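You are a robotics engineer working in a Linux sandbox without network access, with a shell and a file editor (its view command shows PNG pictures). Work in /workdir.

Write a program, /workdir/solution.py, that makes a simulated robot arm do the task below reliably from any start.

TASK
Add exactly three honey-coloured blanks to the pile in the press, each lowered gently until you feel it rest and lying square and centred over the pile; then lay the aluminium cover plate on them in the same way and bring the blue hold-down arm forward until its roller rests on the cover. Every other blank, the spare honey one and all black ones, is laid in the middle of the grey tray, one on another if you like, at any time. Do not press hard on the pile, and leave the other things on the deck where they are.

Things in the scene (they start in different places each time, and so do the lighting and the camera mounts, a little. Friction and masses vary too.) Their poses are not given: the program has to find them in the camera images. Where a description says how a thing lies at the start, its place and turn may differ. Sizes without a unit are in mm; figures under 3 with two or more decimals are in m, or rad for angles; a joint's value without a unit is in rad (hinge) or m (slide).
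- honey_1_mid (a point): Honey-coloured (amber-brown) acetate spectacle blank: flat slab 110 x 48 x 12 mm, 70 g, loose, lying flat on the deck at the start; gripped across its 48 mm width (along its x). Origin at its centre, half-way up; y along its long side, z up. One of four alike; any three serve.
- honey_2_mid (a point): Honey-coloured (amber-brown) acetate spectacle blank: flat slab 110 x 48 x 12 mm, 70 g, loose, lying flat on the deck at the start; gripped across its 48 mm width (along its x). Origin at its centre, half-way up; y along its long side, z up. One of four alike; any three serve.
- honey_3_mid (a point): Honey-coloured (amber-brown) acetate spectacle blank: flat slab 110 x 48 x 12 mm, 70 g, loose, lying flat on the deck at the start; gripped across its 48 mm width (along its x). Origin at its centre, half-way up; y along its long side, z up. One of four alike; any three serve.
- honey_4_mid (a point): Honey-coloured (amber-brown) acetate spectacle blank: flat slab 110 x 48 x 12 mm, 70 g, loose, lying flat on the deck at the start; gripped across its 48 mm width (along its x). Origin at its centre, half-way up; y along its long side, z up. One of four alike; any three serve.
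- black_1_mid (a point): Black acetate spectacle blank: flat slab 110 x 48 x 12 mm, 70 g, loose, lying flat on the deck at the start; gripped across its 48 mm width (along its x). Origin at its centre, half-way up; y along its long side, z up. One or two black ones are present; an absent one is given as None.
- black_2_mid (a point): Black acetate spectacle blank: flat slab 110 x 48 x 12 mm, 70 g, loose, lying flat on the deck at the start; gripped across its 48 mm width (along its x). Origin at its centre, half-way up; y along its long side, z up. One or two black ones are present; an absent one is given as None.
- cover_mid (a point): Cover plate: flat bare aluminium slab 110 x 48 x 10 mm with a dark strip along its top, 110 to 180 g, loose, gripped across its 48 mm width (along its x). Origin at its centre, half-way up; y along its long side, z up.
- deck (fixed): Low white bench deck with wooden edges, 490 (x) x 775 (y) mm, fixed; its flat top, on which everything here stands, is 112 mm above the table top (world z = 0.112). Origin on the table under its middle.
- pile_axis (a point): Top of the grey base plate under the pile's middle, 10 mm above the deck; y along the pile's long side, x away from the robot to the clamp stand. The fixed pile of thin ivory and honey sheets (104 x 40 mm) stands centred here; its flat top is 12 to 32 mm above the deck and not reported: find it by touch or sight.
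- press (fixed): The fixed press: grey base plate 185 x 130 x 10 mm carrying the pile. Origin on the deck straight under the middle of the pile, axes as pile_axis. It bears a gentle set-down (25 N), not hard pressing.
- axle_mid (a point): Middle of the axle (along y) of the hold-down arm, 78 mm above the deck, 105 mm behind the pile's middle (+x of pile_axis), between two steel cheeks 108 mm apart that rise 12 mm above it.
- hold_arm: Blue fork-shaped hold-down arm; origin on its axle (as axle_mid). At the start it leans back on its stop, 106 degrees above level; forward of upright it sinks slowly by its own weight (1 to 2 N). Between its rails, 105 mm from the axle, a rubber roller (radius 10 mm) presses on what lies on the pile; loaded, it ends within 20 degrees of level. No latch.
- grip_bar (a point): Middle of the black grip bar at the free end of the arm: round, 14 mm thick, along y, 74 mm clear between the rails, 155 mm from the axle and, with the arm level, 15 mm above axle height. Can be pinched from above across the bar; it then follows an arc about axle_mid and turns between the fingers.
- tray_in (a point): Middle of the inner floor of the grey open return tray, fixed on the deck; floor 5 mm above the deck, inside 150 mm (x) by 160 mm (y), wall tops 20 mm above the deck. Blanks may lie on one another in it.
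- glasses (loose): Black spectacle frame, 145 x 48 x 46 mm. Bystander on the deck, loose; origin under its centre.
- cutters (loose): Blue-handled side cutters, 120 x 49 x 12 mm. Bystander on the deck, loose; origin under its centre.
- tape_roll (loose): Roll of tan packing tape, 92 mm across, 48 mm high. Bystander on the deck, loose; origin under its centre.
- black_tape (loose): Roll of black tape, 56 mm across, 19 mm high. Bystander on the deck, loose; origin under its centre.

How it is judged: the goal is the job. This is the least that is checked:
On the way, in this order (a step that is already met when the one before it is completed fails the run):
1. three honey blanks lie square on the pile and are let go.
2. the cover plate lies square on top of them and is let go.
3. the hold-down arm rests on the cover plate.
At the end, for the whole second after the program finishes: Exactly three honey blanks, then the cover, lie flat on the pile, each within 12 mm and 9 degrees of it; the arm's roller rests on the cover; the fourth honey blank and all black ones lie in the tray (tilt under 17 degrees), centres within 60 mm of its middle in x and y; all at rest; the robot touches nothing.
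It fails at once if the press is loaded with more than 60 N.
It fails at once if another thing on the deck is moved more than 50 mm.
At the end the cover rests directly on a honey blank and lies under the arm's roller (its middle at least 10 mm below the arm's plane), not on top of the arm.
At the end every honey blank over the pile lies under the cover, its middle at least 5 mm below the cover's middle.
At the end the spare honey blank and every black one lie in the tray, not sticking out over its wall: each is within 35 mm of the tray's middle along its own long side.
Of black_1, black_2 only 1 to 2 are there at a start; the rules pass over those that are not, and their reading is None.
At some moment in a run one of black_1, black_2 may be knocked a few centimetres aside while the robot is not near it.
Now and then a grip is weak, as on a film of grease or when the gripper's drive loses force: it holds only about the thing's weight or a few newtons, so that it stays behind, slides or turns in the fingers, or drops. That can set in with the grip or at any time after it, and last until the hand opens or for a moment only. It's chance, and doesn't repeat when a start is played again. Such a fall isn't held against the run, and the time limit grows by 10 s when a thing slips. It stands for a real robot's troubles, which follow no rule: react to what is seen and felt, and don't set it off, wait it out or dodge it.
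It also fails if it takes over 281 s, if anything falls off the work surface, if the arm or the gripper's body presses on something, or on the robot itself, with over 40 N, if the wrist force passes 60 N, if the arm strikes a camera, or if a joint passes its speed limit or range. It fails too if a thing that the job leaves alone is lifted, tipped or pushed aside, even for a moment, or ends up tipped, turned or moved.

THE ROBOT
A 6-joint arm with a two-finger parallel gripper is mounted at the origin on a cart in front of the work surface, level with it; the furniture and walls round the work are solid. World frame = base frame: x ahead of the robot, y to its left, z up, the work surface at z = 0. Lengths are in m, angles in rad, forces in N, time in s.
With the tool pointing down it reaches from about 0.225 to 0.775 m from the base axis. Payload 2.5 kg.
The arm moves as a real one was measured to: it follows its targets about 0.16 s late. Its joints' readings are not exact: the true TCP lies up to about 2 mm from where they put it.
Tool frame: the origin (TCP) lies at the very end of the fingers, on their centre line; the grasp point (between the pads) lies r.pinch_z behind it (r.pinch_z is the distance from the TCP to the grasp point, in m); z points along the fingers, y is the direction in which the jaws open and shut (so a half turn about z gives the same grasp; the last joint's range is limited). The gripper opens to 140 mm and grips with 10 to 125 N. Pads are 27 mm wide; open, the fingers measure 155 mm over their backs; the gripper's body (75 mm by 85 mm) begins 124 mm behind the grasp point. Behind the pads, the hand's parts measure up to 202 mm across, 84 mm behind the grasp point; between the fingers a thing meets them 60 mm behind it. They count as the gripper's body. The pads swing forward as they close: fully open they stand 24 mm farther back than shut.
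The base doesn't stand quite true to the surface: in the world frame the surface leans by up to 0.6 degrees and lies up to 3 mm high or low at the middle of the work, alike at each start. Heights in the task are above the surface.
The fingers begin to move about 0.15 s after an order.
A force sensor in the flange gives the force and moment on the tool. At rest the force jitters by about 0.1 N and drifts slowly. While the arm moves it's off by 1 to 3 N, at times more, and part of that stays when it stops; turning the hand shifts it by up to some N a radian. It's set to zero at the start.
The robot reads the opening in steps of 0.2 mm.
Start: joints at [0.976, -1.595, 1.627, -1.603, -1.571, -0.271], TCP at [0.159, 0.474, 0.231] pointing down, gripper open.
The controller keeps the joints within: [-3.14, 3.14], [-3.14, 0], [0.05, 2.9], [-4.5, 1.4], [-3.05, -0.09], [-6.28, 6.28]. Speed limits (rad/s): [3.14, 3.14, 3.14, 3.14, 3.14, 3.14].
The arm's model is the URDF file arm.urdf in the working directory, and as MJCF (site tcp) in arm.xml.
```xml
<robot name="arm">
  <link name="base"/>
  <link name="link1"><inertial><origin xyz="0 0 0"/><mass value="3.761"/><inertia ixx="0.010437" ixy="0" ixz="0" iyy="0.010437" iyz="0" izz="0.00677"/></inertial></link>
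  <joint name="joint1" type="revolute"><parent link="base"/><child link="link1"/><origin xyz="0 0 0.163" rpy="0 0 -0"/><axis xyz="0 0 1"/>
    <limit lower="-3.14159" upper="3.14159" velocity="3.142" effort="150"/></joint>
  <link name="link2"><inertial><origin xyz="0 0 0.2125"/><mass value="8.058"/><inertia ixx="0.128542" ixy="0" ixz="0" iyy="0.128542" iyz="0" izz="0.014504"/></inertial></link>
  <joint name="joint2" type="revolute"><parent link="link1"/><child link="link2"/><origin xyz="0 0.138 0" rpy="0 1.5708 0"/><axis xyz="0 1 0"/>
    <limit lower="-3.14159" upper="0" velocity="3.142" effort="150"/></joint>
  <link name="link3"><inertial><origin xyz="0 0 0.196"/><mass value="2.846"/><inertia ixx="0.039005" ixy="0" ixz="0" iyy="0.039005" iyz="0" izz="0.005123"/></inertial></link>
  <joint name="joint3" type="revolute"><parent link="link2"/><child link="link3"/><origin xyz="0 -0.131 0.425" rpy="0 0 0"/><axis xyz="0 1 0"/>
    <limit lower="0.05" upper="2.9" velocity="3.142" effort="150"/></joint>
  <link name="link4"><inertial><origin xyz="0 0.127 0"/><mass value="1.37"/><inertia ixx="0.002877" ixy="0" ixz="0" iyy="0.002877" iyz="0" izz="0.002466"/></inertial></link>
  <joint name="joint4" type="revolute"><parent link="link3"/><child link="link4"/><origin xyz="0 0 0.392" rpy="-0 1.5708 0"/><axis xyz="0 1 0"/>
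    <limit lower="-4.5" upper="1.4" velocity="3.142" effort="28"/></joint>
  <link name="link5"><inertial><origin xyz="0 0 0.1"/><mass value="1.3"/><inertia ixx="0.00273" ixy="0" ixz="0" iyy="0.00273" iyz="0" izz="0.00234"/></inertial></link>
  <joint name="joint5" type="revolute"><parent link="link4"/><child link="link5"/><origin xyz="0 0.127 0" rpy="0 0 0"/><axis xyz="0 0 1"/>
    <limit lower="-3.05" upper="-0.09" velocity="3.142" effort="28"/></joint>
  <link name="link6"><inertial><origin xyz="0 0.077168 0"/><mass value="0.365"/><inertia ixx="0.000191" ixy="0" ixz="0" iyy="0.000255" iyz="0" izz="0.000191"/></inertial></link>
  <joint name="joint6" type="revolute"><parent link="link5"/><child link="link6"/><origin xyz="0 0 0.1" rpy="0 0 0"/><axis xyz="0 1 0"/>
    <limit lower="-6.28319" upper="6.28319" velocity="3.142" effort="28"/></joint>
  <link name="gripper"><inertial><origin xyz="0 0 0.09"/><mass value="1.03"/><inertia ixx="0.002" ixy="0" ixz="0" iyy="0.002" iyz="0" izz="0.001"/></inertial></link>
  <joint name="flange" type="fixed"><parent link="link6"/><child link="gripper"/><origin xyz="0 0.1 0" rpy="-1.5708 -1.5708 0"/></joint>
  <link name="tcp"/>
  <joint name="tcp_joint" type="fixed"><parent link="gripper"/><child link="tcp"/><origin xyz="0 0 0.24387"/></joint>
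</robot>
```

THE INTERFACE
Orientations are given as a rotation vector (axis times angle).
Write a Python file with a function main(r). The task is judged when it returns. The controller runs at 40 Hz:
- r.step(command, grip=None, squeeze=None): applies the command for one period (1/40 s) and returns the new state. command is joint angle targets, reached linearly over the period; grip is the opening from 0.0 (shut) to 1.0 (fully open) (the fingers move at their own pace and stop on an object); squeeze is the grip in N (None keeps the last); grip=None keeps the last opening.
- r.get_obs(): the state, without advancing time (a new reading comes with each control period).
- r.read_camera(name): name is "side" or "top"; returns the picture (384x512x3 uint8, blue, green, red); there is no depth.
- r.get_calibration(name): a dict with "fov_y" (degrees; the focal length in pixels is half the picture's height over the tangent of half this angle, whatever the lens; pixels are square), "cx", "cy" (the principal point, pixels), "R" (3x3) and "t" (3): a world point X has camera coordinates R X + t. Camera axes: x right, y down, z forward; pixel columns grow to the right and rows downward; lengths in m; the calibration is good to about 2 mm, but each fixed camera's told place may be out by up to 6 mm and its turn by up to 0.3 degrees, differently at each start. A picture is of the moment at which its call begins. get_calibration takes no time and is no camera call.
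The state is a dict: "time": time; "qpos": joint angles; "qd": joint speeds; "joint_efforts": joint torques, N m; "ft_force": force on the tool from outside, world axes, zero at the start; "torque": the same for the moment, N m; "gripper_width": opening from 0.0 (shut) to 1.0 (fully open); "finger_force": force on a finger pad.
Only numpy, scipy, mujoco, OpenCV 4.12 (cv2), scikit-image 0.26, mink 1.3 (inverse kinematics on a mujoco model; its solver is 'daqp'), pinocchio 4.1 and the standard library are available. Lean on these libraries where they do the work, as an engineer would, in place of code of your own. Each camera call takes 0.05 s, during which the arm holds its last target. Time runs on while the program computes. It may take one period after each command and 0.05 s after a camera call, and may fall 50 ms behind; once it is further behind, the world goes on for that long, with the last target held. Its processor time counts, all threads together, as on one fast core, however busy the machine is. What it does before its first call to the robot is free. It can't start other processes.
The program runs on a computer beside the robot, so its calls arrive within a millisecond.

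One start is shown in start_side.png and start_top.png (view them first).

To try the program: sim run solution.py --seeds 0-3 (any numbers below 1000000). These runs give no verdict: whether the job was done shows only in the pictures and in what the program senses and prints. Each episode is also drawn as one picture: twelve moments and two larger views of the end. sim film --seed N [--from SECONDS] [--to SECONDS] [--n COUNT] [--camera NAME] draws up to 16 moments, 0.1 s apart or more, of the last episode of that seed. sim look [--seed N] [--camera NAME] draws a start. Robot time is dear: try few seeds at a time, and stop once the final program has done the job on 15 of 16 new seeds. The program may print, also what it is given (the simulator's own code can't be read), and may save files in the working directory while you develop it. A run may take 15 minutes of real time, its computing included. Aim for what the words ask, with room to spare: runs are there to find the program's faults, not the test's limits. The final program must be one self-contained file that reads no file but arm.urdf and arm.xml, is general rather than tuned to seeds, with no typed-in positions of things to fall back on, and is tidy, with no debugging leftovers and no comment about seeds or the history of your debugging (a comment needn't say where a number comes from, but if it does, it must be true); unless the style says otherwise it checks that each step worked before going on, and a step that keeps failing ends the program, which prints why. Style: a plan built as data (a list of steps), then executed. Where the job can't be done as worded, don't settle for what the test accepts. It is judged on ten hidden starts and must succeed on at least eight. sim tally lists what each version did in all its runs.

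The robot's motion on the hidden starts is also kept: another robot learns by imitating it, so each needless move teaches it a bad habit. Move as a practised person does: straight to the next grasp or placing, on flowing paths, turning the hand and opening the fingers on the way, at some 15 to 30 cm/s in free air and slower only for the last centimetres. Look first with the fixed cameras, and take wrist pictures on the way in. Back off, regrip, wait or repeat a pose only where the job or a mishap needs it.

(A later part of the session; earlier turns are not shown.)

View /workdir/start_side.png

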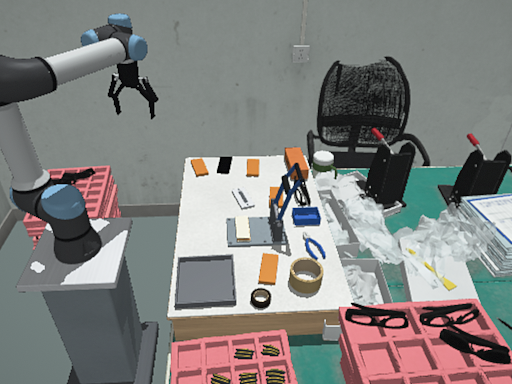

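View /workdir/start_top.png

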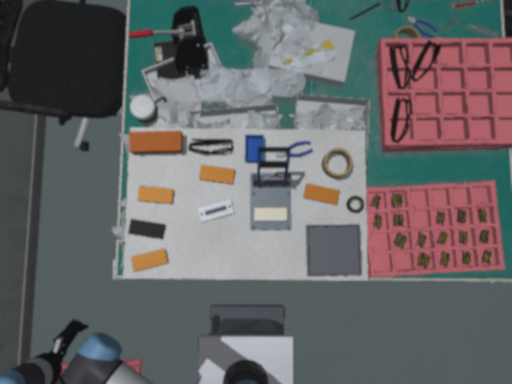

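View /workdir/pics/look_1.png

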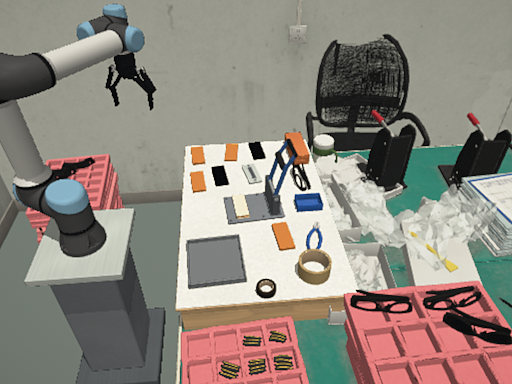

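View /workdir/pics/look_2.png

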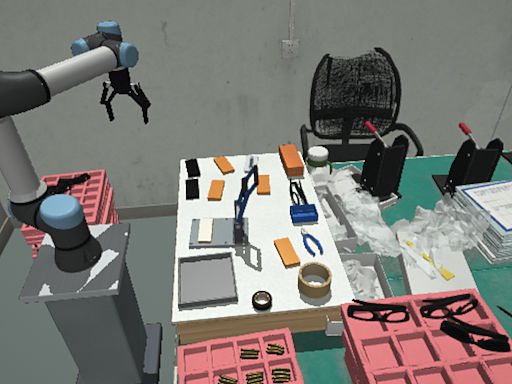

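```bash
cd /workdir; mkdir -p data; cat > cap.py <<'E'
import numpy as np, pickle, glob, time
def main(r):
    d={'obs':r.get_obs(),'pinch':r.pinch_z}
    for c in ('top','side'):
        d[c]=[r.read_camera(c) for _ in range(3)]; d[c+'_cal']=r.get_calibration(c)
    n=time.time_ns()
    print(n, r.pinch_z, d['obs'], d['top_cal'], d['side_cal'], [a for a in dir(r) if a[0]!='_'])
    pickle.dump(d,open('data/cap_%d.pkl'%n,'wb'))
E
time sim run cap.py --seeds 0-11 | cut -c1-1800 | head -120; ls data pics
```

```text
seed 0: ran (1.6 s)
  peaks (forces smoothed over 0.04 s; joint_speed as a share of its limit): {'wrist_N': 0.03, 'joint_speed': 0.0}
  printed:
    1799223518588731946 0.0188 {'time': 0.0, 'qpos': array([ 0.975696, -1.5945  ,  1.6272  , -1.6035  , -1.5708  , -0.271308]), 'qd': array([ 0.0013225 , -0.00068087, -0.0020661 , -0.00179194, -0.00167197,
           -0.00012178]), 'joint_efforts': array([-5.44119654e-02, -2.24524849e+01, -2.37003672e+01, -2.69076995e+00,
           -1.53392392e-02,  1.99404483e-02]), 'ft_force': array([0., 0., 0.]), 'torque': array([-7.60673173e-05, -1.07029146e-03,  6.47430433e-04]), 'finger_force': 0.0, 'gripper_width': 1.0003499999999999} {'fov_y': 46.848419291245214, 'cx': 255.57366644207198, 'cy': 195.07462492648787, 'R': array([[ 0.0026577 , -0.99999516, -0.0016147 ],
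           [-0.99399356, -0.00246508, -0.10941079],
           [ 0.10940628,  0.00189578, -0.99399531]]), 't': array([-1.36317241e-03,  6.18971426e-01,  1.45591857e+00])} {'fov_y': 49.40855516355079, 'cx': 252.0923005001825, 'cy': 192.0352424957146, 'R': array([[ 0.99324544, -0.11375246, -0.02288814],
           [-0.08717596, -0.60139109, -0.79418455],
           [ 0.07657572,  0.79081548, -0.60724544]]), 't': array([-0.57446249,  0.20131945,  1.4099555 ])} ['MotionError', 'get_calibration', 'get_obs', 'pinch_z', 'read_camera', 'step']
seed 1: ran (1.6 s)
  peaks (forces smoothed over 0.04 s; joint_speed as a share of its limit): {'wrist_N': 0.03, 'joint_speed': 0.0}
  printed:
    1799223517791288526 0.0188 {'time': 0.0, 'qpos': array([ 0.975696, -1.5945  ,  1.6272  , -1.6035  , -1.5708  , -0.271296]), 'qd': array([-0.00042002,  0.0005475 , -0.00169445, -0.00084808,  0.00317694,
            0.00207689]), 'joint_efforts': array([ -0.04360458, -22.51783712, -23.67570101,  -2.68336873,
             0.0397328 ,   0.04641559]), 'ft_force': array([0., 0., 0.]), 'torque': array([0.01240529, 0.00826971, 0.00467445]), 'finger_force': 0.0, 'gripper_width': 1.0003499999999999} {'fov_y': 46.848419291245214, 'cx': 255.57366644207198, 'cy': 195.07462492648787, 'R': array([[-0.01923567, -0.99981387,  0.00149036],
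           [-0.99620363,  0.01903959, -0.08494595],
           [ 0.08490176, -0.00311869, -0.99638445]]), 't': array([-0.00675471,  0.58255368,  1.46618167])} {'fov_y': 49.40855516355079, 'cx': 252.0923005001825, 'cy': 192.0352424957146, 'R': array([[ 0.99560482, -0.09277361, -0.0128098 ],
           [-0.06853245, -0.62847801, -0.77480236],
           [ 0.06383054,  0.77227485, -0.63207374]]), 't': array([-0.58031575,  0.16647491,  1.43105263])} ['MotionError', 'get_calibration', 'get_obs', 'pinch_z', 'read_camera', 'step']
seed 2: ran (1.6 s)
  peaks (forces smoothed over 0.04 s; joint_speed as a share of its limit): {'wrist_N': 0.03, 'joint_speed': 0.0}
  printed:
    1799223518038752573 0.0188 {'time': 0.0, 'qpos': array([ 0.975708, -1.5945  ,  1.6272  , -1.6035  , -1.5708  , -0.271296]), 'qd': array([-0.00073426, -0.00102577,  0.00205974,  0.00016596,  0.00195597,
           -0.00197463]), 'joint_efforts': array([-5.42329297e-02, -2.25617676e+01, -2.37023148e+01, -2.69176347e+00,
           -1.08170862e-02, -3.58939404e-02]), 'ft_force': array([0., 0., 0.]), 'torque': array([-0.00019044,  0.00180222,  0.00135904]), 'finger_force': 0.0, 'gripper_width': 1.0003499999999999} {'fov_y': 46.848419291245214, 'cx': 255.57366644207198, 'cy': 195.07462492648787, 'R': array([[-0.02932644, -0.99952538, -0.00943258],
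           [-0.99392999,  0.03016071, -0.10579934],
           [ 0.10603361,  0.00627261, -0.99434276]]), 't': array([0.00659752, 0.60290607, 1.48381285])} {'fov_y': 49.40855516355079, 'cx': 252.0923005001825, 'cy': 192.0352424957146, 'R': array([[ 0.99442896, -0.10406883, -0.01675459],
           [-0.07586588, -0.59626985, -0.79919124],
           [ 0.07318064,  0.79601002, -0.60084328]]), 't': array([-0.59323233,  0.2225369 ,  1.42004338])} ['MotionError', 'get_calibration', 'get_obs', 'pinch_z', 'read_camera', 'step']
seed 3: ran (1.6 s)
  peaks (forces smoothed over 0.04 s; joint_speed as a share of its limit): {'wrist_N': 0.03, 'joint_speed': 0.0}
  printed:
    1799223517864239808 0.0188 {'time': 0.0, 'qpos': array([ 0.975696, -1.5945  ,  1.6272  , -1.6035  , -1.5708  , -0.271296]), 'qd': array([-1.14923695e-03,  1.36231307e-03,  7.33094370e-04,  6.67557742e-04,
           -6.86769154e-05, -1.38288405e-03]), 'joint_efforts': array([-9.59450436e-02, -2.26355752e+01, -2.37135425e+01, -2.63585098e+00,
            1.27005748e-02, -7.14143111e-03]), 'ft_force': array([0., 0., 0.]), 'torque': array([-0.00976599,  0.00152962,  0.00744486]), 'finger_force': 0.0, 'gripper_width': 1.0003499999999999} {'fov_y': 46.848419291245214, 'cx': 255.57366644207198, 'cy': 195.07462492648787, 'R': array([[-0.01248736, -0.99989587, -0.00723292],
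           [-0.99563933,  0.01310232, -0.09236155],
           [ 0.0924467 ,  0.00604802, -0.99569927]]), 't': array([-0.00449608,  0.59731728,  1.48538045])} {'fov_y': 49.40855516355079, 'cx': 252.0923005001825, 'cy': 192.0352424957146, 'R': array([[ 0.99530058, -0.09489637,  0.01927273],
           [-0.04313483, -0.61268141, -0.789152  ],
           [ 0.08669571,  0.78461211, -0.6138955 ]]), 't': array([-0.59796106,  0.17339716,  1.41643492])} ['MotionError', 'get_calibration', 'get_obs', 'pinch_z', 'read_camera', 'step']
seed 4: ran (1.6 s)
  peaks (forces smoothed over 0.04 s; joint_speed as a share of its limit): {'wrist_N': 0.03, 'joint_speed': 0.0}
  printed:
    1799223525733171027 0.0188 {'time': 0.0, 'qpos': array([ 0.975696, -1.5945  ,  1.6272  , -1.6035  , -1.5708  , -0.271296]), 'qd': array([-0.00021296,  0.00069999, -0.0002594 , -0.00186798, -0.00073391,
            0.00047762]), 'joint_efforts': array([ -0.06292436, -22.60043592, -23.71376573,  -2.67199991,
            -0.05538716,  -0.02726654]), 'ft_force': array([0., 0., 0.]), 'torque': array([ 0.00173241, -0.00324018,  0.01516248]), 'finger_force': 0.0, 'gripper_width': 1.0003499999999999} {'fov_y': 46.848419291245214, 'cx': 255.57366644207198, 'cy': 195.07462492648787, 'R': array([[-0.03279005, -0.99946083,  0.00169276],
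           [-0.99323965,  0.03239715, -0.11146938],
           [ 0.11135444, -0.0053364 , -0.99376643]]), 't': array([-0.00258189,  0.62328063,  1.44649576])} {'fov_y': 49.40855516355079, 'cx': 252.0923005001825, 'cy': 192.0352424957146, 'R': array([[ 0.99530994, -0.09583316,  0.01319557],
           [-0.04885337, -0.61567756, -0.78648235],
           [ 0.08349531,  0.78214905, -0.61747177]]), 't': array([-0.59903567,  0.18288008,  1.41699005])} ['MotionError', 'get_calibration', 'get_obs', 'pinch_z', 'read_camera', 'step']
seed 5: ran (1.6 s)
  peaks (forces smoothed over 0.04 s; joint_speed as a share of its limit): {'wrist_N': 0.03, 'joint_speed': 0.0}
  printed:
    1799223525556536900 0.0188 {'time': 0.0, 'qpos': array([ 0.975696, -1.5945  ,  1.6272  , -1.6035  , -1.5708  , -0.271308]), 'qd': array([ 0.00074715,  0.00276268, -0.00077116, -0.00299225,  0.00120573,
           -0.0001614 ]), 'joint_efforts': array([-5.79947420e-02, -2.26917772e+01, -2.37636834e+01, -2.64902949e+00,
           -6.87632188e-02,  2.32078594e-02]), 'ft_force': array([0., 0., 0.]), 'torque': array([-0.01459223, -0.00513225, -0.00124492]), 'finger_force': 0.0, 'gripper_width': 1.0003499999999999} {'fov_y': 46.848419291245214, 'cx': 255.57366644207198, 'cy': 195.07462492648787, 'R': array([[-1.97924087e-02, -9.99802598e-01, -1.73932566e-03],
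           [-9.92913985e-01,  1.98598661e-02, -1.17164003e-01],
           [ 1.17175418e-01, -5.91957059e-04, -9.93111057e-01]]), 't': array([-0.00373816,  0.60975637,  1.47579152])} {'fov_y': 49.40855516355079, 'cx': 252.0923005001825, 'cy': 192.0352424957146, 'R': array([[ 0.99649829, -0.08124627, -0.01975351],
           [-0.06465198, -0.5988963 , -0.79821259],
           [ 0.05302149,  0.79669459, -0.60205187]]), 't': array([-0.57345322,  0.20305363,  1.43033508])} ['MotionError', 'get_calibration', 'get_obs', 'pinch_z', 'read_camera', 'step']
seed 6: ran (1.6 s)
  peaks (forces smoothed over 0.04 s; joint_speed as a share of its limit): {'wrist_N': 0.03, 'joint_speed': 0.0}
  printed:
    1799223525727899933 0.0188 {'time': 0.0, 'qpos': array([ 0.975696, -1.5945  ,  1.6272  , -1.6035  , -1.5708  , -0.271296]), 'qd': array([-0.00129978,  0.00227583,  0.00064297, -0.00206695, -0.00037816,
            0.00066561]), 'joint_efforts': array([-7.84215789e-02, -2.26056960e+01, -2.37056122e+01, -2.62529614e+00,
            3.68789939e-02,  2.22907386e-02]), 'ft_force': array([0., 0., 0.]), 'torque': array([ 0.00180486, -0.00976535,  0.00673357]), 'finger_force': 0.0, 'gripper_width': 1.0003499999999999} {'fov_y': 46.848419291245214, 'cx': 255.57366644207198, 'cy': 195.07462492648787, 'R': array([[ 0.02378827, -0.99970062, -0.00572701],
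           [-0.99439838, -0.02307119, -0.10314839],
           [ 0.10298538,  0.00814865, -0.99464949]]), 't': array([-0.03535466,  0.59560315,  1.48457555])} {'fov_y': 49.40855516355079, 'cx': 252.0923005001825, 'cy': 192.0352424957146, 'R': array([[ 0.99513556, -0.09849607,  0.00193431],
           [-0.0585851 , -0.60746028, -0.79218672],
           [ 0.07920229,  0.78821985, -0.61027573]]), 't': array([-0.58757776,  0.19536957,  1.42756992])} ['MotionError', 'get_calibration', 'get_obs', 'pinch_z', 'read_camera', 'step']
seed 7: ran (1.6 s)
  peaks (forces smoothed over 0.04 s; joint_speed as a share of its limit): {'wrist_N': 0.03, 'joint_speed': 0.0}
  printed:
    1799223527022421889 0.0188 {'time': 0.0, 'qpos': array([ 0.975696, -1.5945  ,  1.6272  , -1.6035  , -1.5708  , -0.271296]), 'qd': array([-0.00094239,  0.00019848,  0.00059047, -0.00051627,  0.00251855,
           -0.00157834]), 'joint_efforts': array([ -0.06421844, -22.54950659, -23.74600692,  -2.57776757,
            -0.04900437,  -0.06930258]), 'ft_force': array([0., 0., 0.]), 'torque': array([ 0.01150773, -0.00401111, -0.01062513]), 'finger_force': 0.0, 'gripper_width': 1.0003499999999999} {'fov_y': 46.848419291245214, 'cx': 255.57366644207198, 'cy': 195.07462492648787, 'R': array([[-0.01565472, -0.99962577,  0.02243325],
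           [-0.99565683,  0.01352543, -0.09211154],
           [ 0.09177365, -0.0237778 , -0.99549596]]), 't': array([-0.03098877,  0.59393617,  1.4582883 ])} {'fov_y': 49.40855516355079, 'cx': 252.0923005001825, 'cy': 192.0352424957146, 'R': array([[ 0.99643038, -0.08333351,  0.01349127],
           [-0.03871231, -0.59308567, -0.80420815],
           [ 0.07501897,  0.80081516, -0.59419461]]), 't': array([-0.58353239,  0.18102608,  1.41983001])} ['MotionError', 'get_calibration', 'get_obs', 'pinch_z', 'read_camera', 'step']
seed 8: ran (1.6 s)
  peaks (forces smoothed over 0.04 s; joint_speed as a share of its limit): {'wrist_N': 0.03, 'joint_speed': 0.0}
  printed:
    1799223533046460297 0.0188 {'time': 0.0, 'qpos': array([ 0.975696, -1.5945  ,  1.6272  , -1.6035  , -1.5708  , -0.271296]), 'qd': array([-0.0008085 ,  0.00091966,  0.00057691, -0.00070894,  0.00047975,
            0.00049296]), 'joint_efforts': array([-7.17091848e-02, -2.26457748e+01, -2.37874826e+01, -2.57928137e+00,
           -6.15597043e-02, -1.75118149e-02]), 'ft_force': array([0., 0., 0.]), 'torque': array([-0.01093951,  0.00383125,  0.00232307]), 'finger_force': 0.0, 'gripper_width': 1.0003499999999999} {'fov_y': 46.848419291245214, 'cx': 255.57366644207198, 'cy': 195.07462492648787, 'R': array([[-0.02881433, -0.99955549,  0.00765225],
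           [-0.99223482,  0.02767496, -0.12126074],
           [ 0.12099507, -0.01108688, -0.99259119]]), 't': array([-0.00776112,  0.61356453,  1.46533823])} {'fov_y': 49.40855516355079, 'cx': 252.0923005001825, 'cy': 192.0352424957146, 'R': array([[ 0.99361249, -0.11120969, -0.0191476 ],
           [-0.0844315 , -0.62006443, -0.7799945 ],
           [ 0.0748702 ,  0.77662894, -0.62549336]]), 't': array([-0.60285534,  0.18658755,  1.41624952])} ['MotionError', 'get_calibration', 'get_obs', 'pinch_z', 'read_camera', 'step']
seed 9: ran (1.6 s)
  peaks (forces smoothed over 0.04 s; joint_speed as a share of its limit): {'wrist_N': 0.03, 'joint_speed': 0.0}
  printed:
    1799223532770147980 0.0188 {'time': 0.0, 'qpos': array([ 0.975708, -1.5945  ,  1.6272  , -1.6035  , -1.5708  , -0.271296]), 'qd': array([-0.0017375 , -0.00069417, -0.00028488, -0.00090157,  0.00085989,
           -0.00132637]), 'joint_efforts': array([ -0.09576596, -22.57321454, -23.70045931,  -2.71674721,
            -0.05978598,   0.0653477 ]), 'ft_force': array([0., 0., 0.]), 'torque': array([ 0.00236581, -0.00586257, -0.0055472 ]), 'finger_force': 0.0, 'gripper_width': 1.0003499999999999} {'fov_y': 46.848419291245214, 'cx': 255.57366644207198, 'cy': 195.07462492648787, 'R': array([[ 0.01015955, -0.99982338, -0.01581086],
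           [-0.99266504, -0.00817937, -0.12062013],
           [ 0.12046951,  0.01692033, -0.99257282]]), 't': array([1.39280548e-04, 6.11778096e-01, 1.47143163e+00])} {'fov_y': 49.40855516355079, 'cx': 252.0923005001825, 'cy': 192.0352424957146, 'R': array([[ 0.99650468, -0.08306574,  0.00885998],
           [-0.0426902 , -0.5975409 , -0.8007012 ],
           [ 0.07180504,  0.79752427, -0.5989984 ]]), 't': array([-0.59579769,  0.18500251,  1.42955439])} ['MotionError', 'get_calibration', 'get_obs', 'pinch_z', 'read_camera', 'step']
seed 10: ran (1.6 s)
  peaks (forces smoothed over 0.04 s; joint_speed as a share of its limit): {'wrist_N': 0.03, 'joint_speed': 0.0}
  printed:
    1799223532038898897 0.0188 {'time': 0.0, 'qpos': array([ 0.975696, -1.5945  ,  1.6272  , -1.6035  , -1.5708  , -0.271296]), 'qd': array([ 8.80017170e-04,  8.49318066e-04,  2.02129269e-03, -1.59233061e-03,
            1.05847651e-03, -5.59428807e-07]), 'joint_efforts': array([-9.42981119e-02, -2.26209323e+01, -2.37509121e+01, -2.62735642e+00,
            5.32318657e-02,  2.01690647e-03]), 'ft_force': array([0., 0., 0.]), 'torque': array([-0.01027281,  0.00661412,  0.00564317]), 'finger_force': 0.0, 'gripper_width': 1.0003499999999999} {'fov_y': 46.848419291245214, 'cx': 255.57366644207198, 'cy': 195.07462492648787, 'R': array([[-0.02930068, -0.99954121,  0.00767012],
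           [-0.99429061,  0.02835738, -0.10286904],
           [ 0.10260435, -0.01064046, -0.99466534]]), 't': array([-0.01747826,  0.60154645,  1.48667757])} {'fov_y': 49.40855516355079, 'cx': 252.0923005001825, 'cy': 192.0352424957146, 'R': array([[ 0.9976231 , -0.06671473,  0.01724224],
           [-0.02659936, -0.60368132, -0.79678186],
           [ 0.06356591,  0.79442936, -0.604021  ]]), 't': array([-0.58020595,  0.18491907,  1.39969896])} ['MotionError', 'get_calibration', 'get_obs', 'pinch_z', 'read_camera', 'step']
seed 11: ran (1.6 s)
  peaks (forces smoothed over 0.04 s; joint_speed as a share of its limit): {'wrist_N': 0.03, 'joint_speed': 0.0}
  printed:
    1799223533303967942 0.0188 {'time': 0.0, 'qpos': array([ 0.975708, -1.5945  ,  1.6272  , -1.6035  , -1.5708  , -0.271296]), 'qd': array([ 1.10170737e-03, -5.65481587e-04, -1.79248116e-03, -2.86979333e-03,
            5.47572372e-05, -6.92918881e-04]), 'joint_efforts': array([-9.90206873e-02, -2.26235382e+01, -2.37811564e+01, -2.58438910e+00,
            9.04982298e-03, -1.05368380e-01]), 'ft_force': array([0., 0., 0.]), 'torque': array([ 0.00672206, -0.01242396, -0.01109575]), 'finger_force': 0.0, 'gripper_width': 1.0003499999999999} {'fov_y': 46.848419291245214, 'cx': 255.57366644207198, 'cy': 195.07462492648787, 'R': array([[ 0.00999726, -0.99994511, -0.00313612],
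           [-0.99184424, -0.00951765, -0.12710006],
           [ 0.12706323,  0.00438119, -0.99188494]]), 't': array([-0.01595199,  0.62127632,  1.44115763])} {'fov_y': 49.40855516355079, 'cx': 252.0923005001825, 'cy': 192.0352424957146, 'R': array([[ 0.99630227, -0.08528228,  0.01042643],
           [-0.04209303, -0.59029832, -0.80608689],
           [ 0.07489963,  0.80266732, -0.59170535]]), 't': array([-0.58473034,  0.20602871,  1.41247629])} ['MotionError', 'get_calibration', 'get_obs', 'pinch_z', 'read_camera', 'step']
data:
cap_1799223517791288526.pkl
cap_1799223517864239808.pkl
cap_1799223518038752573.pkl
cap_1799223518588731946.pkl
cap_1799223525556536900.pkl
cap_1799223525727899933.pkl
cap_1799223525733171027.pkl
cap_1799223527022421889.pkl
cap_1799223532038898897.pkl
cap_1799223532770147980.pkl
cap_1799223533046460297.pkl
cap_1799223533303967942.pkl

pics:
look_1.png
look_2.png
look_3.png

real	0m21.818s
user	0m0.031s
sys	0m0.013s
```

```bash
cd /workdir; i=0; for p in "518588731946 0" "517791288526 1" "518038752573 2" "517864239808 3" "525733171027 4" "525556536900 5" "525727899933 6" "527022421889 7" "533046460297 8" "532770147980 9" "532038898897 10" "533303967942 11"; do set -- $p; mv data/cap_1799223$1.pkl data/s$2.pkl; done
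cat > ut.py <<'E'
import numpy as np, cv2, pickle
def load(s): return pickle.load(open(f'data/s{s}.pkl','rb'))
def K(c):
    f=192/np.tan(np.radians(c['fov_y'])/2); return np.array([[f,0,c['cx']],[0,f,c['cy']],[0,0,1]])
def rect(img,c,z,x0=0.25,x1=0.85,y0=-0.42,y1=0.46,res=0.001):
    H=K(c)@np.c_[c['R'][:,0],c['R'][:,1],c['R'][:,2]*z+c['t']]
    A=np.array([[0,-res,x1],[-res,0,y1],[0,0,1]])
    return cv2.warpPerspective(img,H@A,(int((y1-y0)/res),int((x1-x0)/res)),flags=cv2.INTER_CUBIC|cv2.WARP_INVERSE_MAP)
E
python3 -c "
from ut import *
for k in range(3):
    im=[rect(load(s)['top'][0],load(s)['top_cal'],0.124) for s in range(4*k,4*k+4)]
    cv2.imwrite(f'pics/r{k}.png',np.vstack([np.hstack(im[:2]),np.hstack(im[2:])]))
im=[rect(load(s)['side'][0],load(s)['side_cal'],0.124) for s in range(4)]
cv2.imwrite(f'pics/rs.png',np.vstack([np.hstack(im[:2]),np.hstack(im[2:])]))
d=load(0)
for c in ('top','side'):
  print(np.std(d[c][0].astype(float)-d[c][1])/1.41, -d[c+'_cal']['R'].T@d[c+'_cal']['t'])
"
```

View /workdir/pics/r0.png

View /workdir/pics/r1.png

View /workdir/pics/r2.png

View /workdir/pics/rs.png

```text
0.5755466252300468 [ 0.45597061 -0.00259746  1.51489618]
0.600371583522199 [ 0.4801641  -1.05928944  1.00292547]
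```

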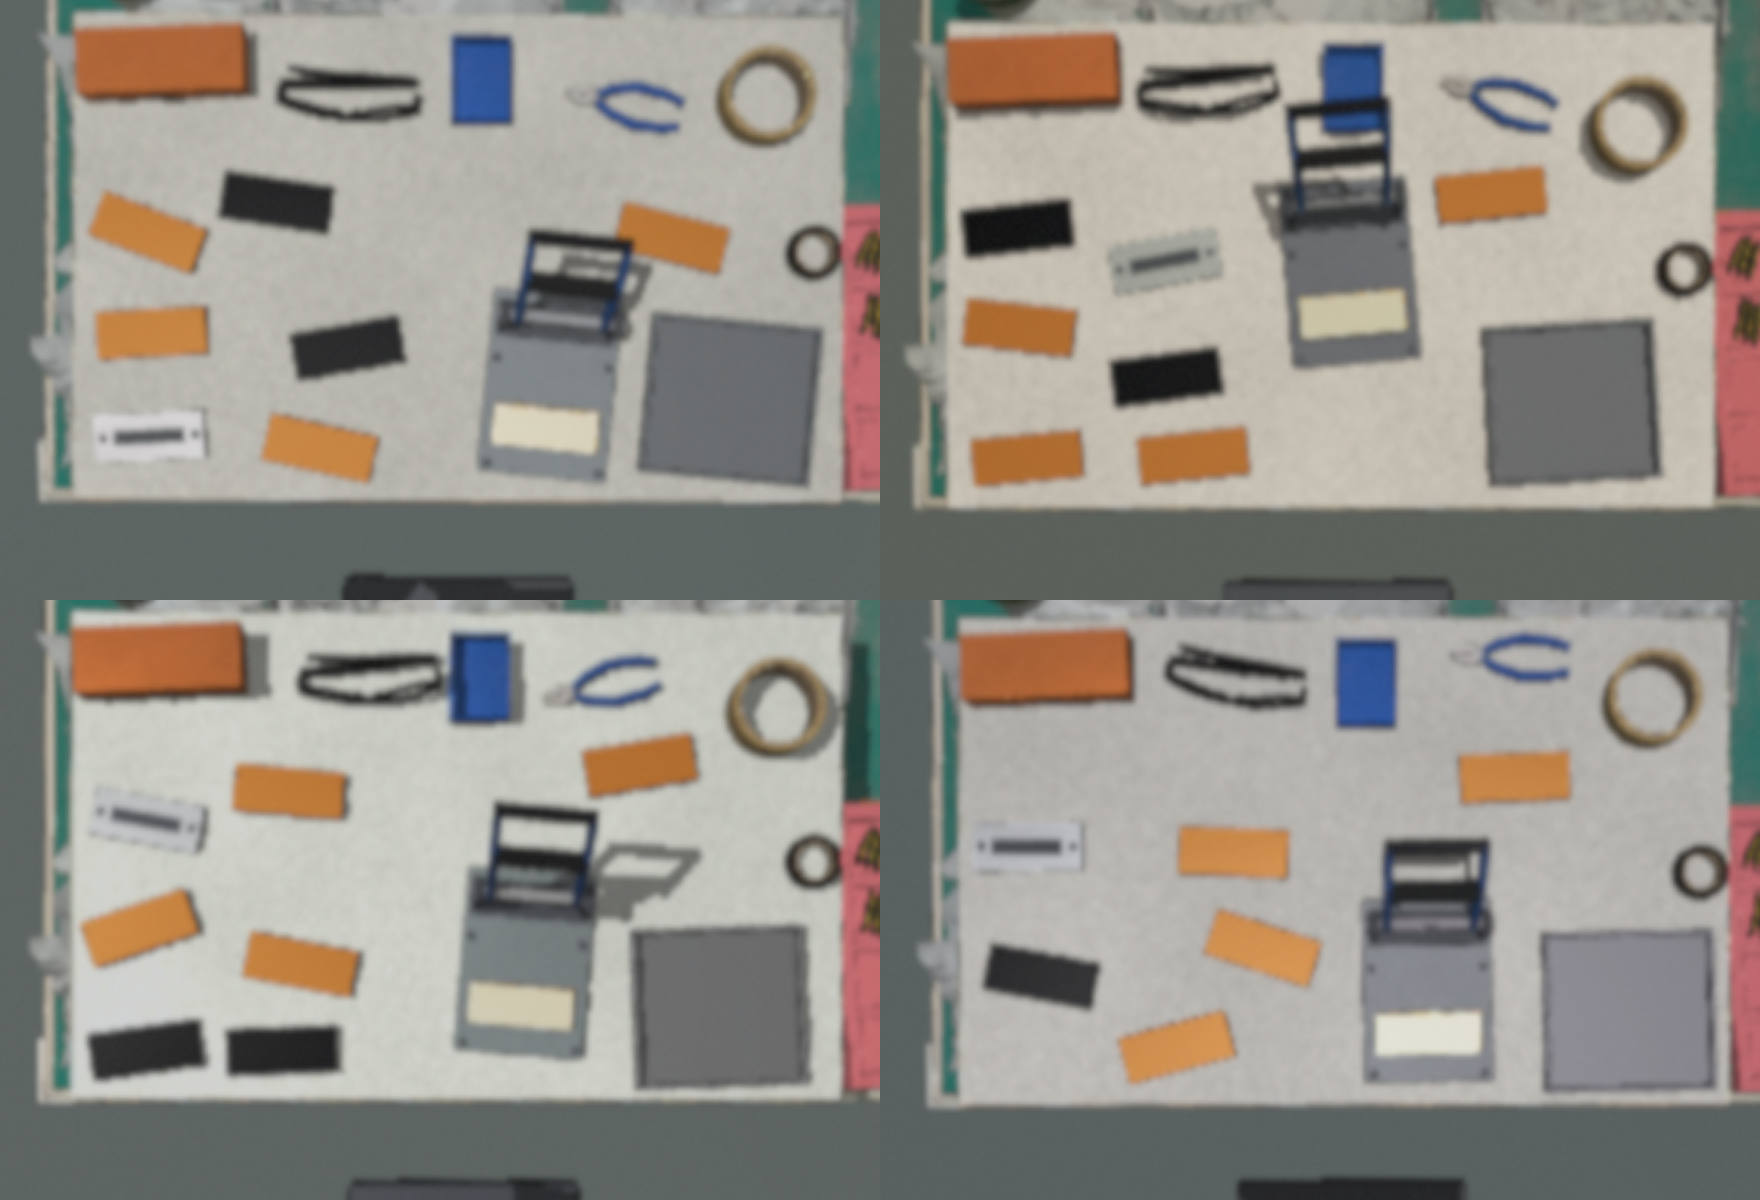

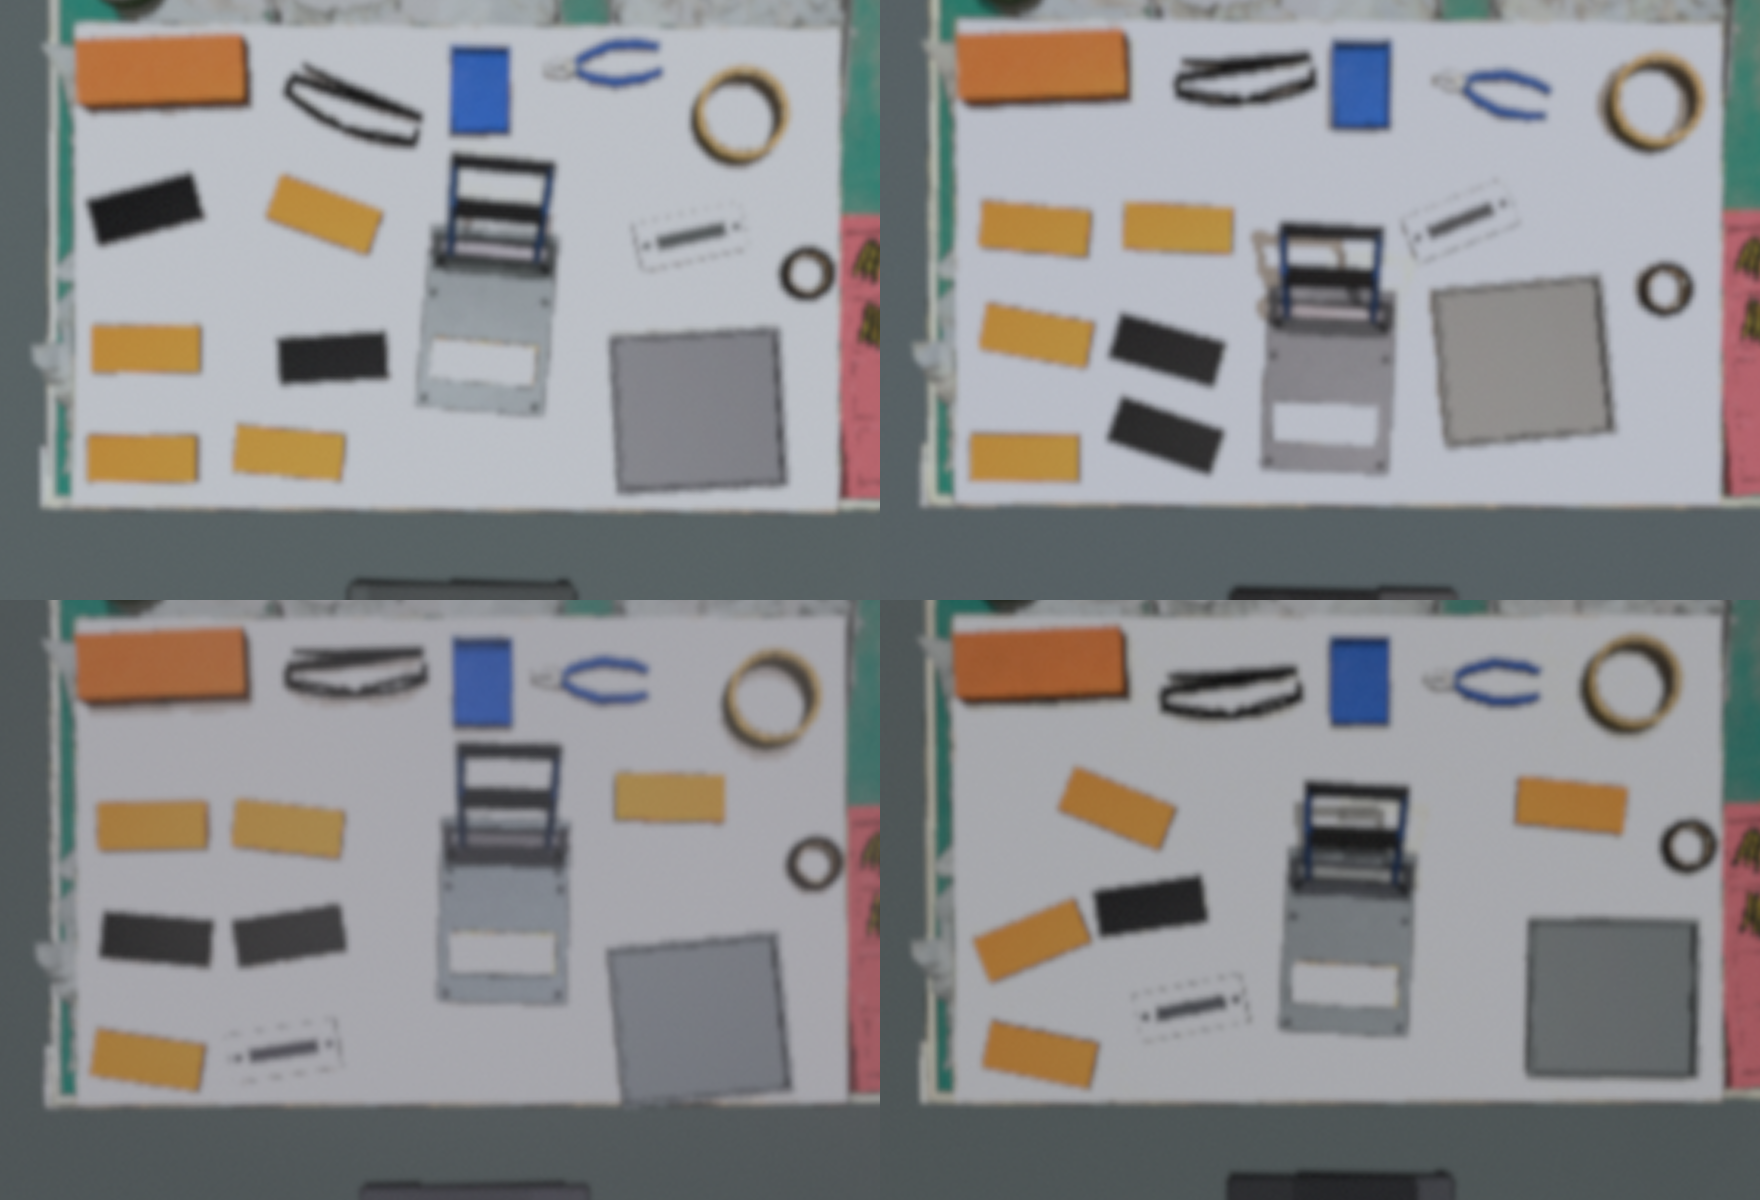

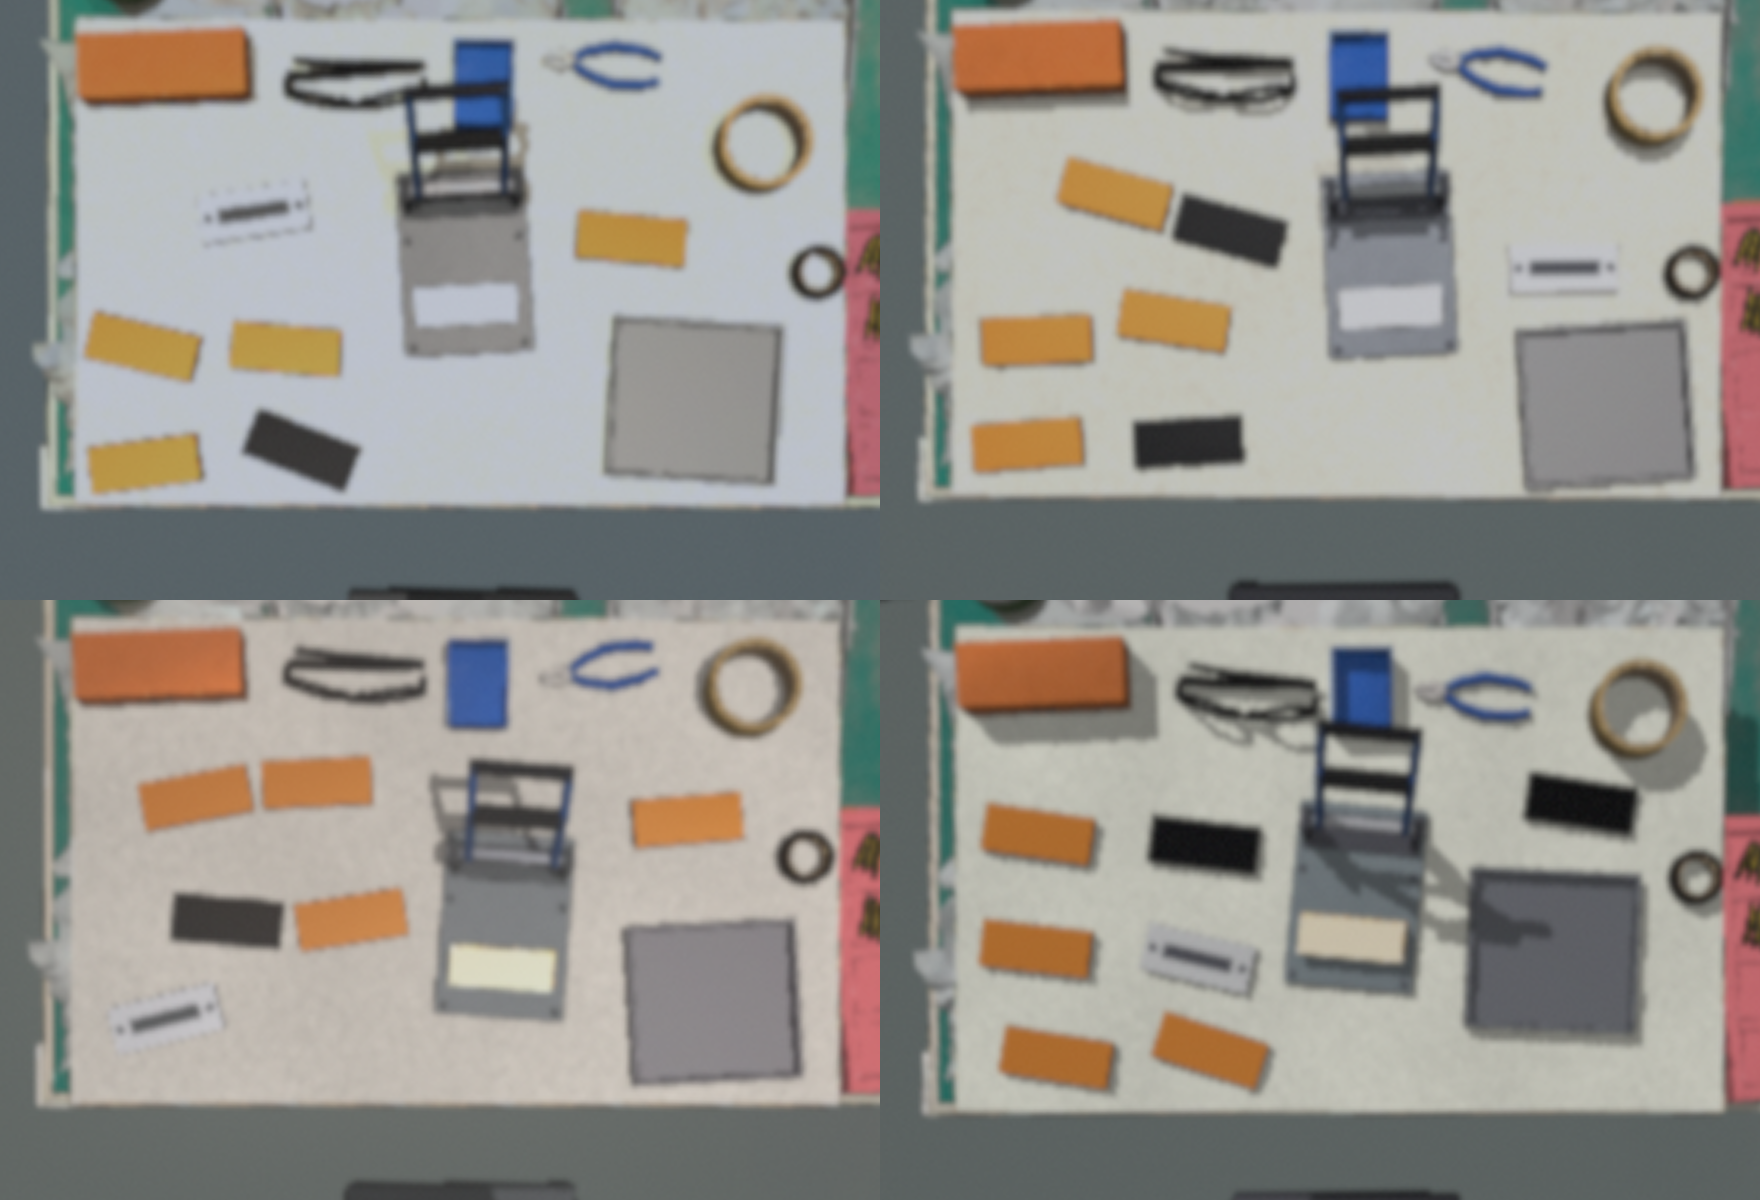

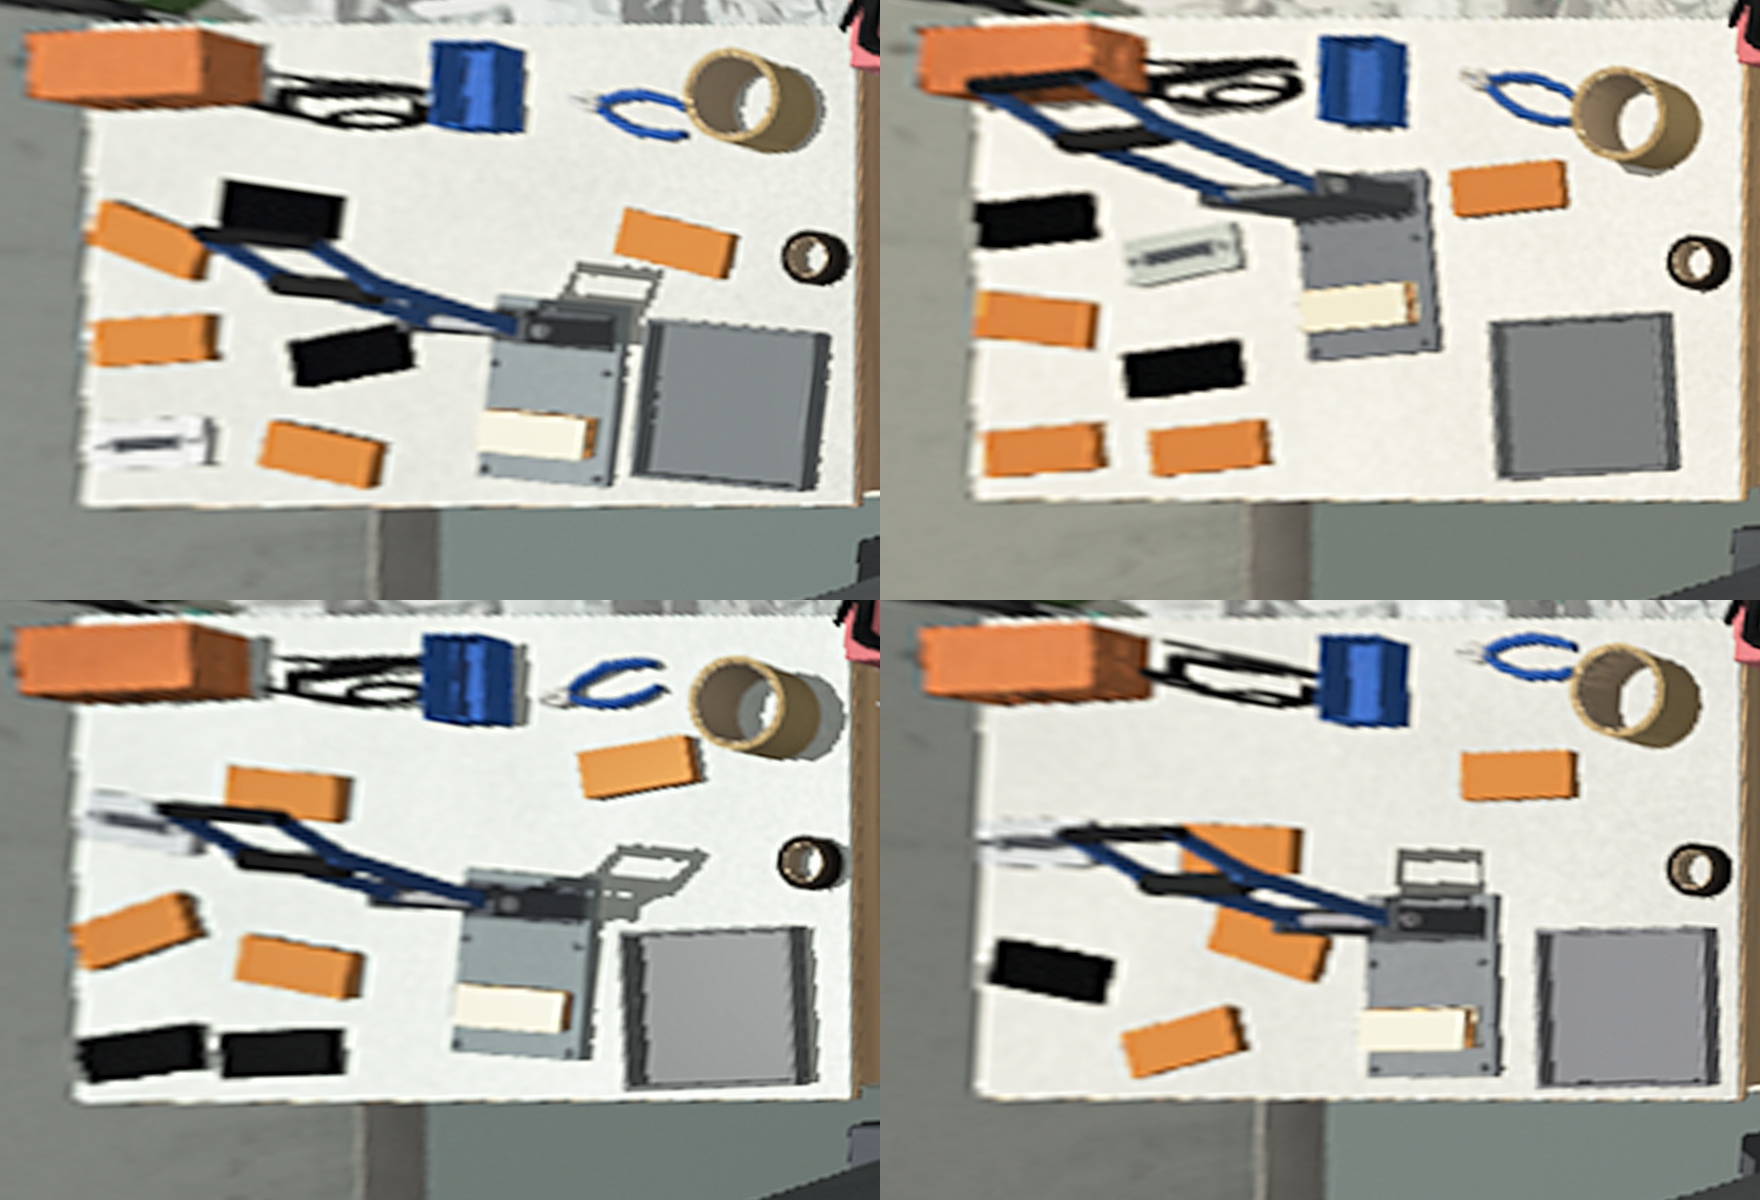

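```bash
cd /workdir; cat > probe.py <<'E'
import numpy as np, pickle, mujoco, mink, time
m=mujoco.MjModel.from_xml_path('arm.xml'); d=mujoco.MjData(m)
cfg=mink.Configuration(m); task=mink.FrameTask('tcp','site',1.0,1.0)
def fk(q):
    d.qpos[:]=q; mujoco.mj_kinematics(m,d); return d.site_xpos[0].copy(), d.site_xmat[0].reshape(3,3).copy()
def Rot(a):
    y=np.array([np.cos(a),np.sin(a),0]); z=np.array([0,0,-1.]); return np.c_[np.cross(y,z),y,z]
def ik(p):
    task.set_target(mink.SE3.from_rotation_and_translation(mink.SO3.from_matrix(Rot(p[3])),p[:3]))
    for _ in range(2): cfg.integrate_inplace(mink.solve_ik(cfg,[task],1.0,'daqp',damping=1e-9,limits=[]),1.0)
    return cfg.q.copy()
def main(r):
    o=r.get_obs(); cfg.update(o['qpos']); p,R=fk(o['qpos']); print(p,R)
    S={'p':np.r_[p,np.arctan2(R[1,1],R[0,1])]}; log=[]; pics=[]
    y0=np.round(S['p'][3]/np.pi)*np.pi
    def step(p,g=None):
        o=r.step(ik(p),g,20); S['p']=p.copy(); x=fk(o['qpos'])[0]
        log.append(np.r_[o['time'],p,x,o['ft_force'],o['torque'],o['gripper_width'],o['finger_force']]); return o,x
    def go(p,g=None,v=0.25):
        a=S['p'].copy(); p=np.array(p); n=int(max(np.linalg.norm(p[:3]-a[:3])/v*1.5,abs(p[3]-a[3]),0.5)*40)
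        for i in range(1,n+1):
            s=i/n; step(a+(p-a)*s*s*(3-2*s),g)
    def pic():
        pics.append((r.get_obs(),r.read_camera('top'),r.read_camera('side')))
    def touch(v):
        for _ in range(10): o,x=step(S['p'])
        f0=o['ft_force'][2]
        while True:
            o,x=step(S['p']-[0,0,v/40,0])
            if o['ft_force'][2]-f0>2: break
        c=S['p'].copy(); c[2]=x[2]+0.0005; pk=0
        for _ in range(12): o,x2=step(c); pk=max(pk,o['ft_force'][2]-f0)
        print('touch t %.2f'%o['time'],x.round(4),'w %.3f'%o['gripper_width'],'v',v,'peak %.1f'%pk,'end %.1f'%(o['ft_force'][2]-f0))
    for k,(x,y) in enumerate([(0.565,0.33),(0.46,0.23),(0.41,0.04),(0.66,0.06)]):
        go([x,y,0.19,y0],0); go([x,y,0.121,y0],0); touch([0.008,0.012,0.016,0.008][k]); pic()
        if k==3:
            for g in (0.34,0.5,0.62):
                go([x,y,0.118,y0],g); touch(0.008)
        go([x,y,0.19,y0],0)
    go([0.42,0.03,0.2,y0],0); go([0.42,-0.09,0.2,y0],0.5); pic(); go([0.42,-0.27,0.2,y0],0); pic();go([0.42,-0.27,0.127,y0],0); touch(0.008); go([0.42,-0.27,0.2,y0],0)
    go([0.56,-0.27,0.19,y0],0); go([0.56,-0.27,0.121,y0],0); touch(0.008); pic();go([0.56,-0.27,0.19,y0],0)
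    pickle.dump((np.array(log),pics,r.get_calibration('top'),r.get_calibration('side')),open('data/probe.pkl','wb'))
E
sim run probe.py --seeds 0; python3 -c "import matplotlib; print('mpl')"
```

```text
seed 0: ran (35.0 s)
  peaks (forces smoothed over 0.04 s; joint_speed as a share of its limit): {'wrist_N': 25.59, 'joint_speed': 0.22}
  printed:
    [0.15908447 0.47402491 0.23119272] [[ 3.18160619e-01  9.48036825e-01  4.46491762e-06]
     [ 9.48036825e-01 -3.18160619e-01 -6.26959072e-06]
     [-4.52324193e-06  6.22764319e-06 -1.00000000e+00]]
    touch t 4.67 [0.565  0.33   0.1138] w 0.000 v 0.008 peak 8.2 end -0.4
    touch t 7.92 [0.46   0.23   0.1138] w 0.000 v 0.012 peak 18.1 end 0.1
    touch t 11.38 [0.41   0.04   0.1134] w 0.000 v 0.016 peak 31.1 end -0.1
    touch t 15.72 [0.66   0.06   0.1126] w 0.000 v 0.008 peak 6.4 end -0.1
    touch t 17.90 [0.66   0.06   0.1111] w 0.340 v 0.008 peak 9.0 end 0.4
    touch t 20.30 [0.66   0.06   0.1084] w 0.499 v 0.008 peak 7.6 end 1.1
    touch t 23.07 [0.66   0.06   0.1054] w 0.620 v 0.008 peak 7.5 end 1.0
    touch t 29.43 [ 0.42   -0.27    0.1173] w 0.000 v 0.008 peak 13.9 end -0.0
    touch t 33.10 [ 0.56   -0.27    0.1118] w 0.000 v 0.008 peak 8.4 end 0.8
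seed 0 drawn, picture: /workdir/pics/film_13_0.png
1 run
Traceback (most recent call last):
  File "<string>", line 1, in <module>
    import matplotlib; print('mpl')
    ^^^^^^^^^^^^^^^^^
ModuleNotFoundError: No module named 'matplotlib'
```

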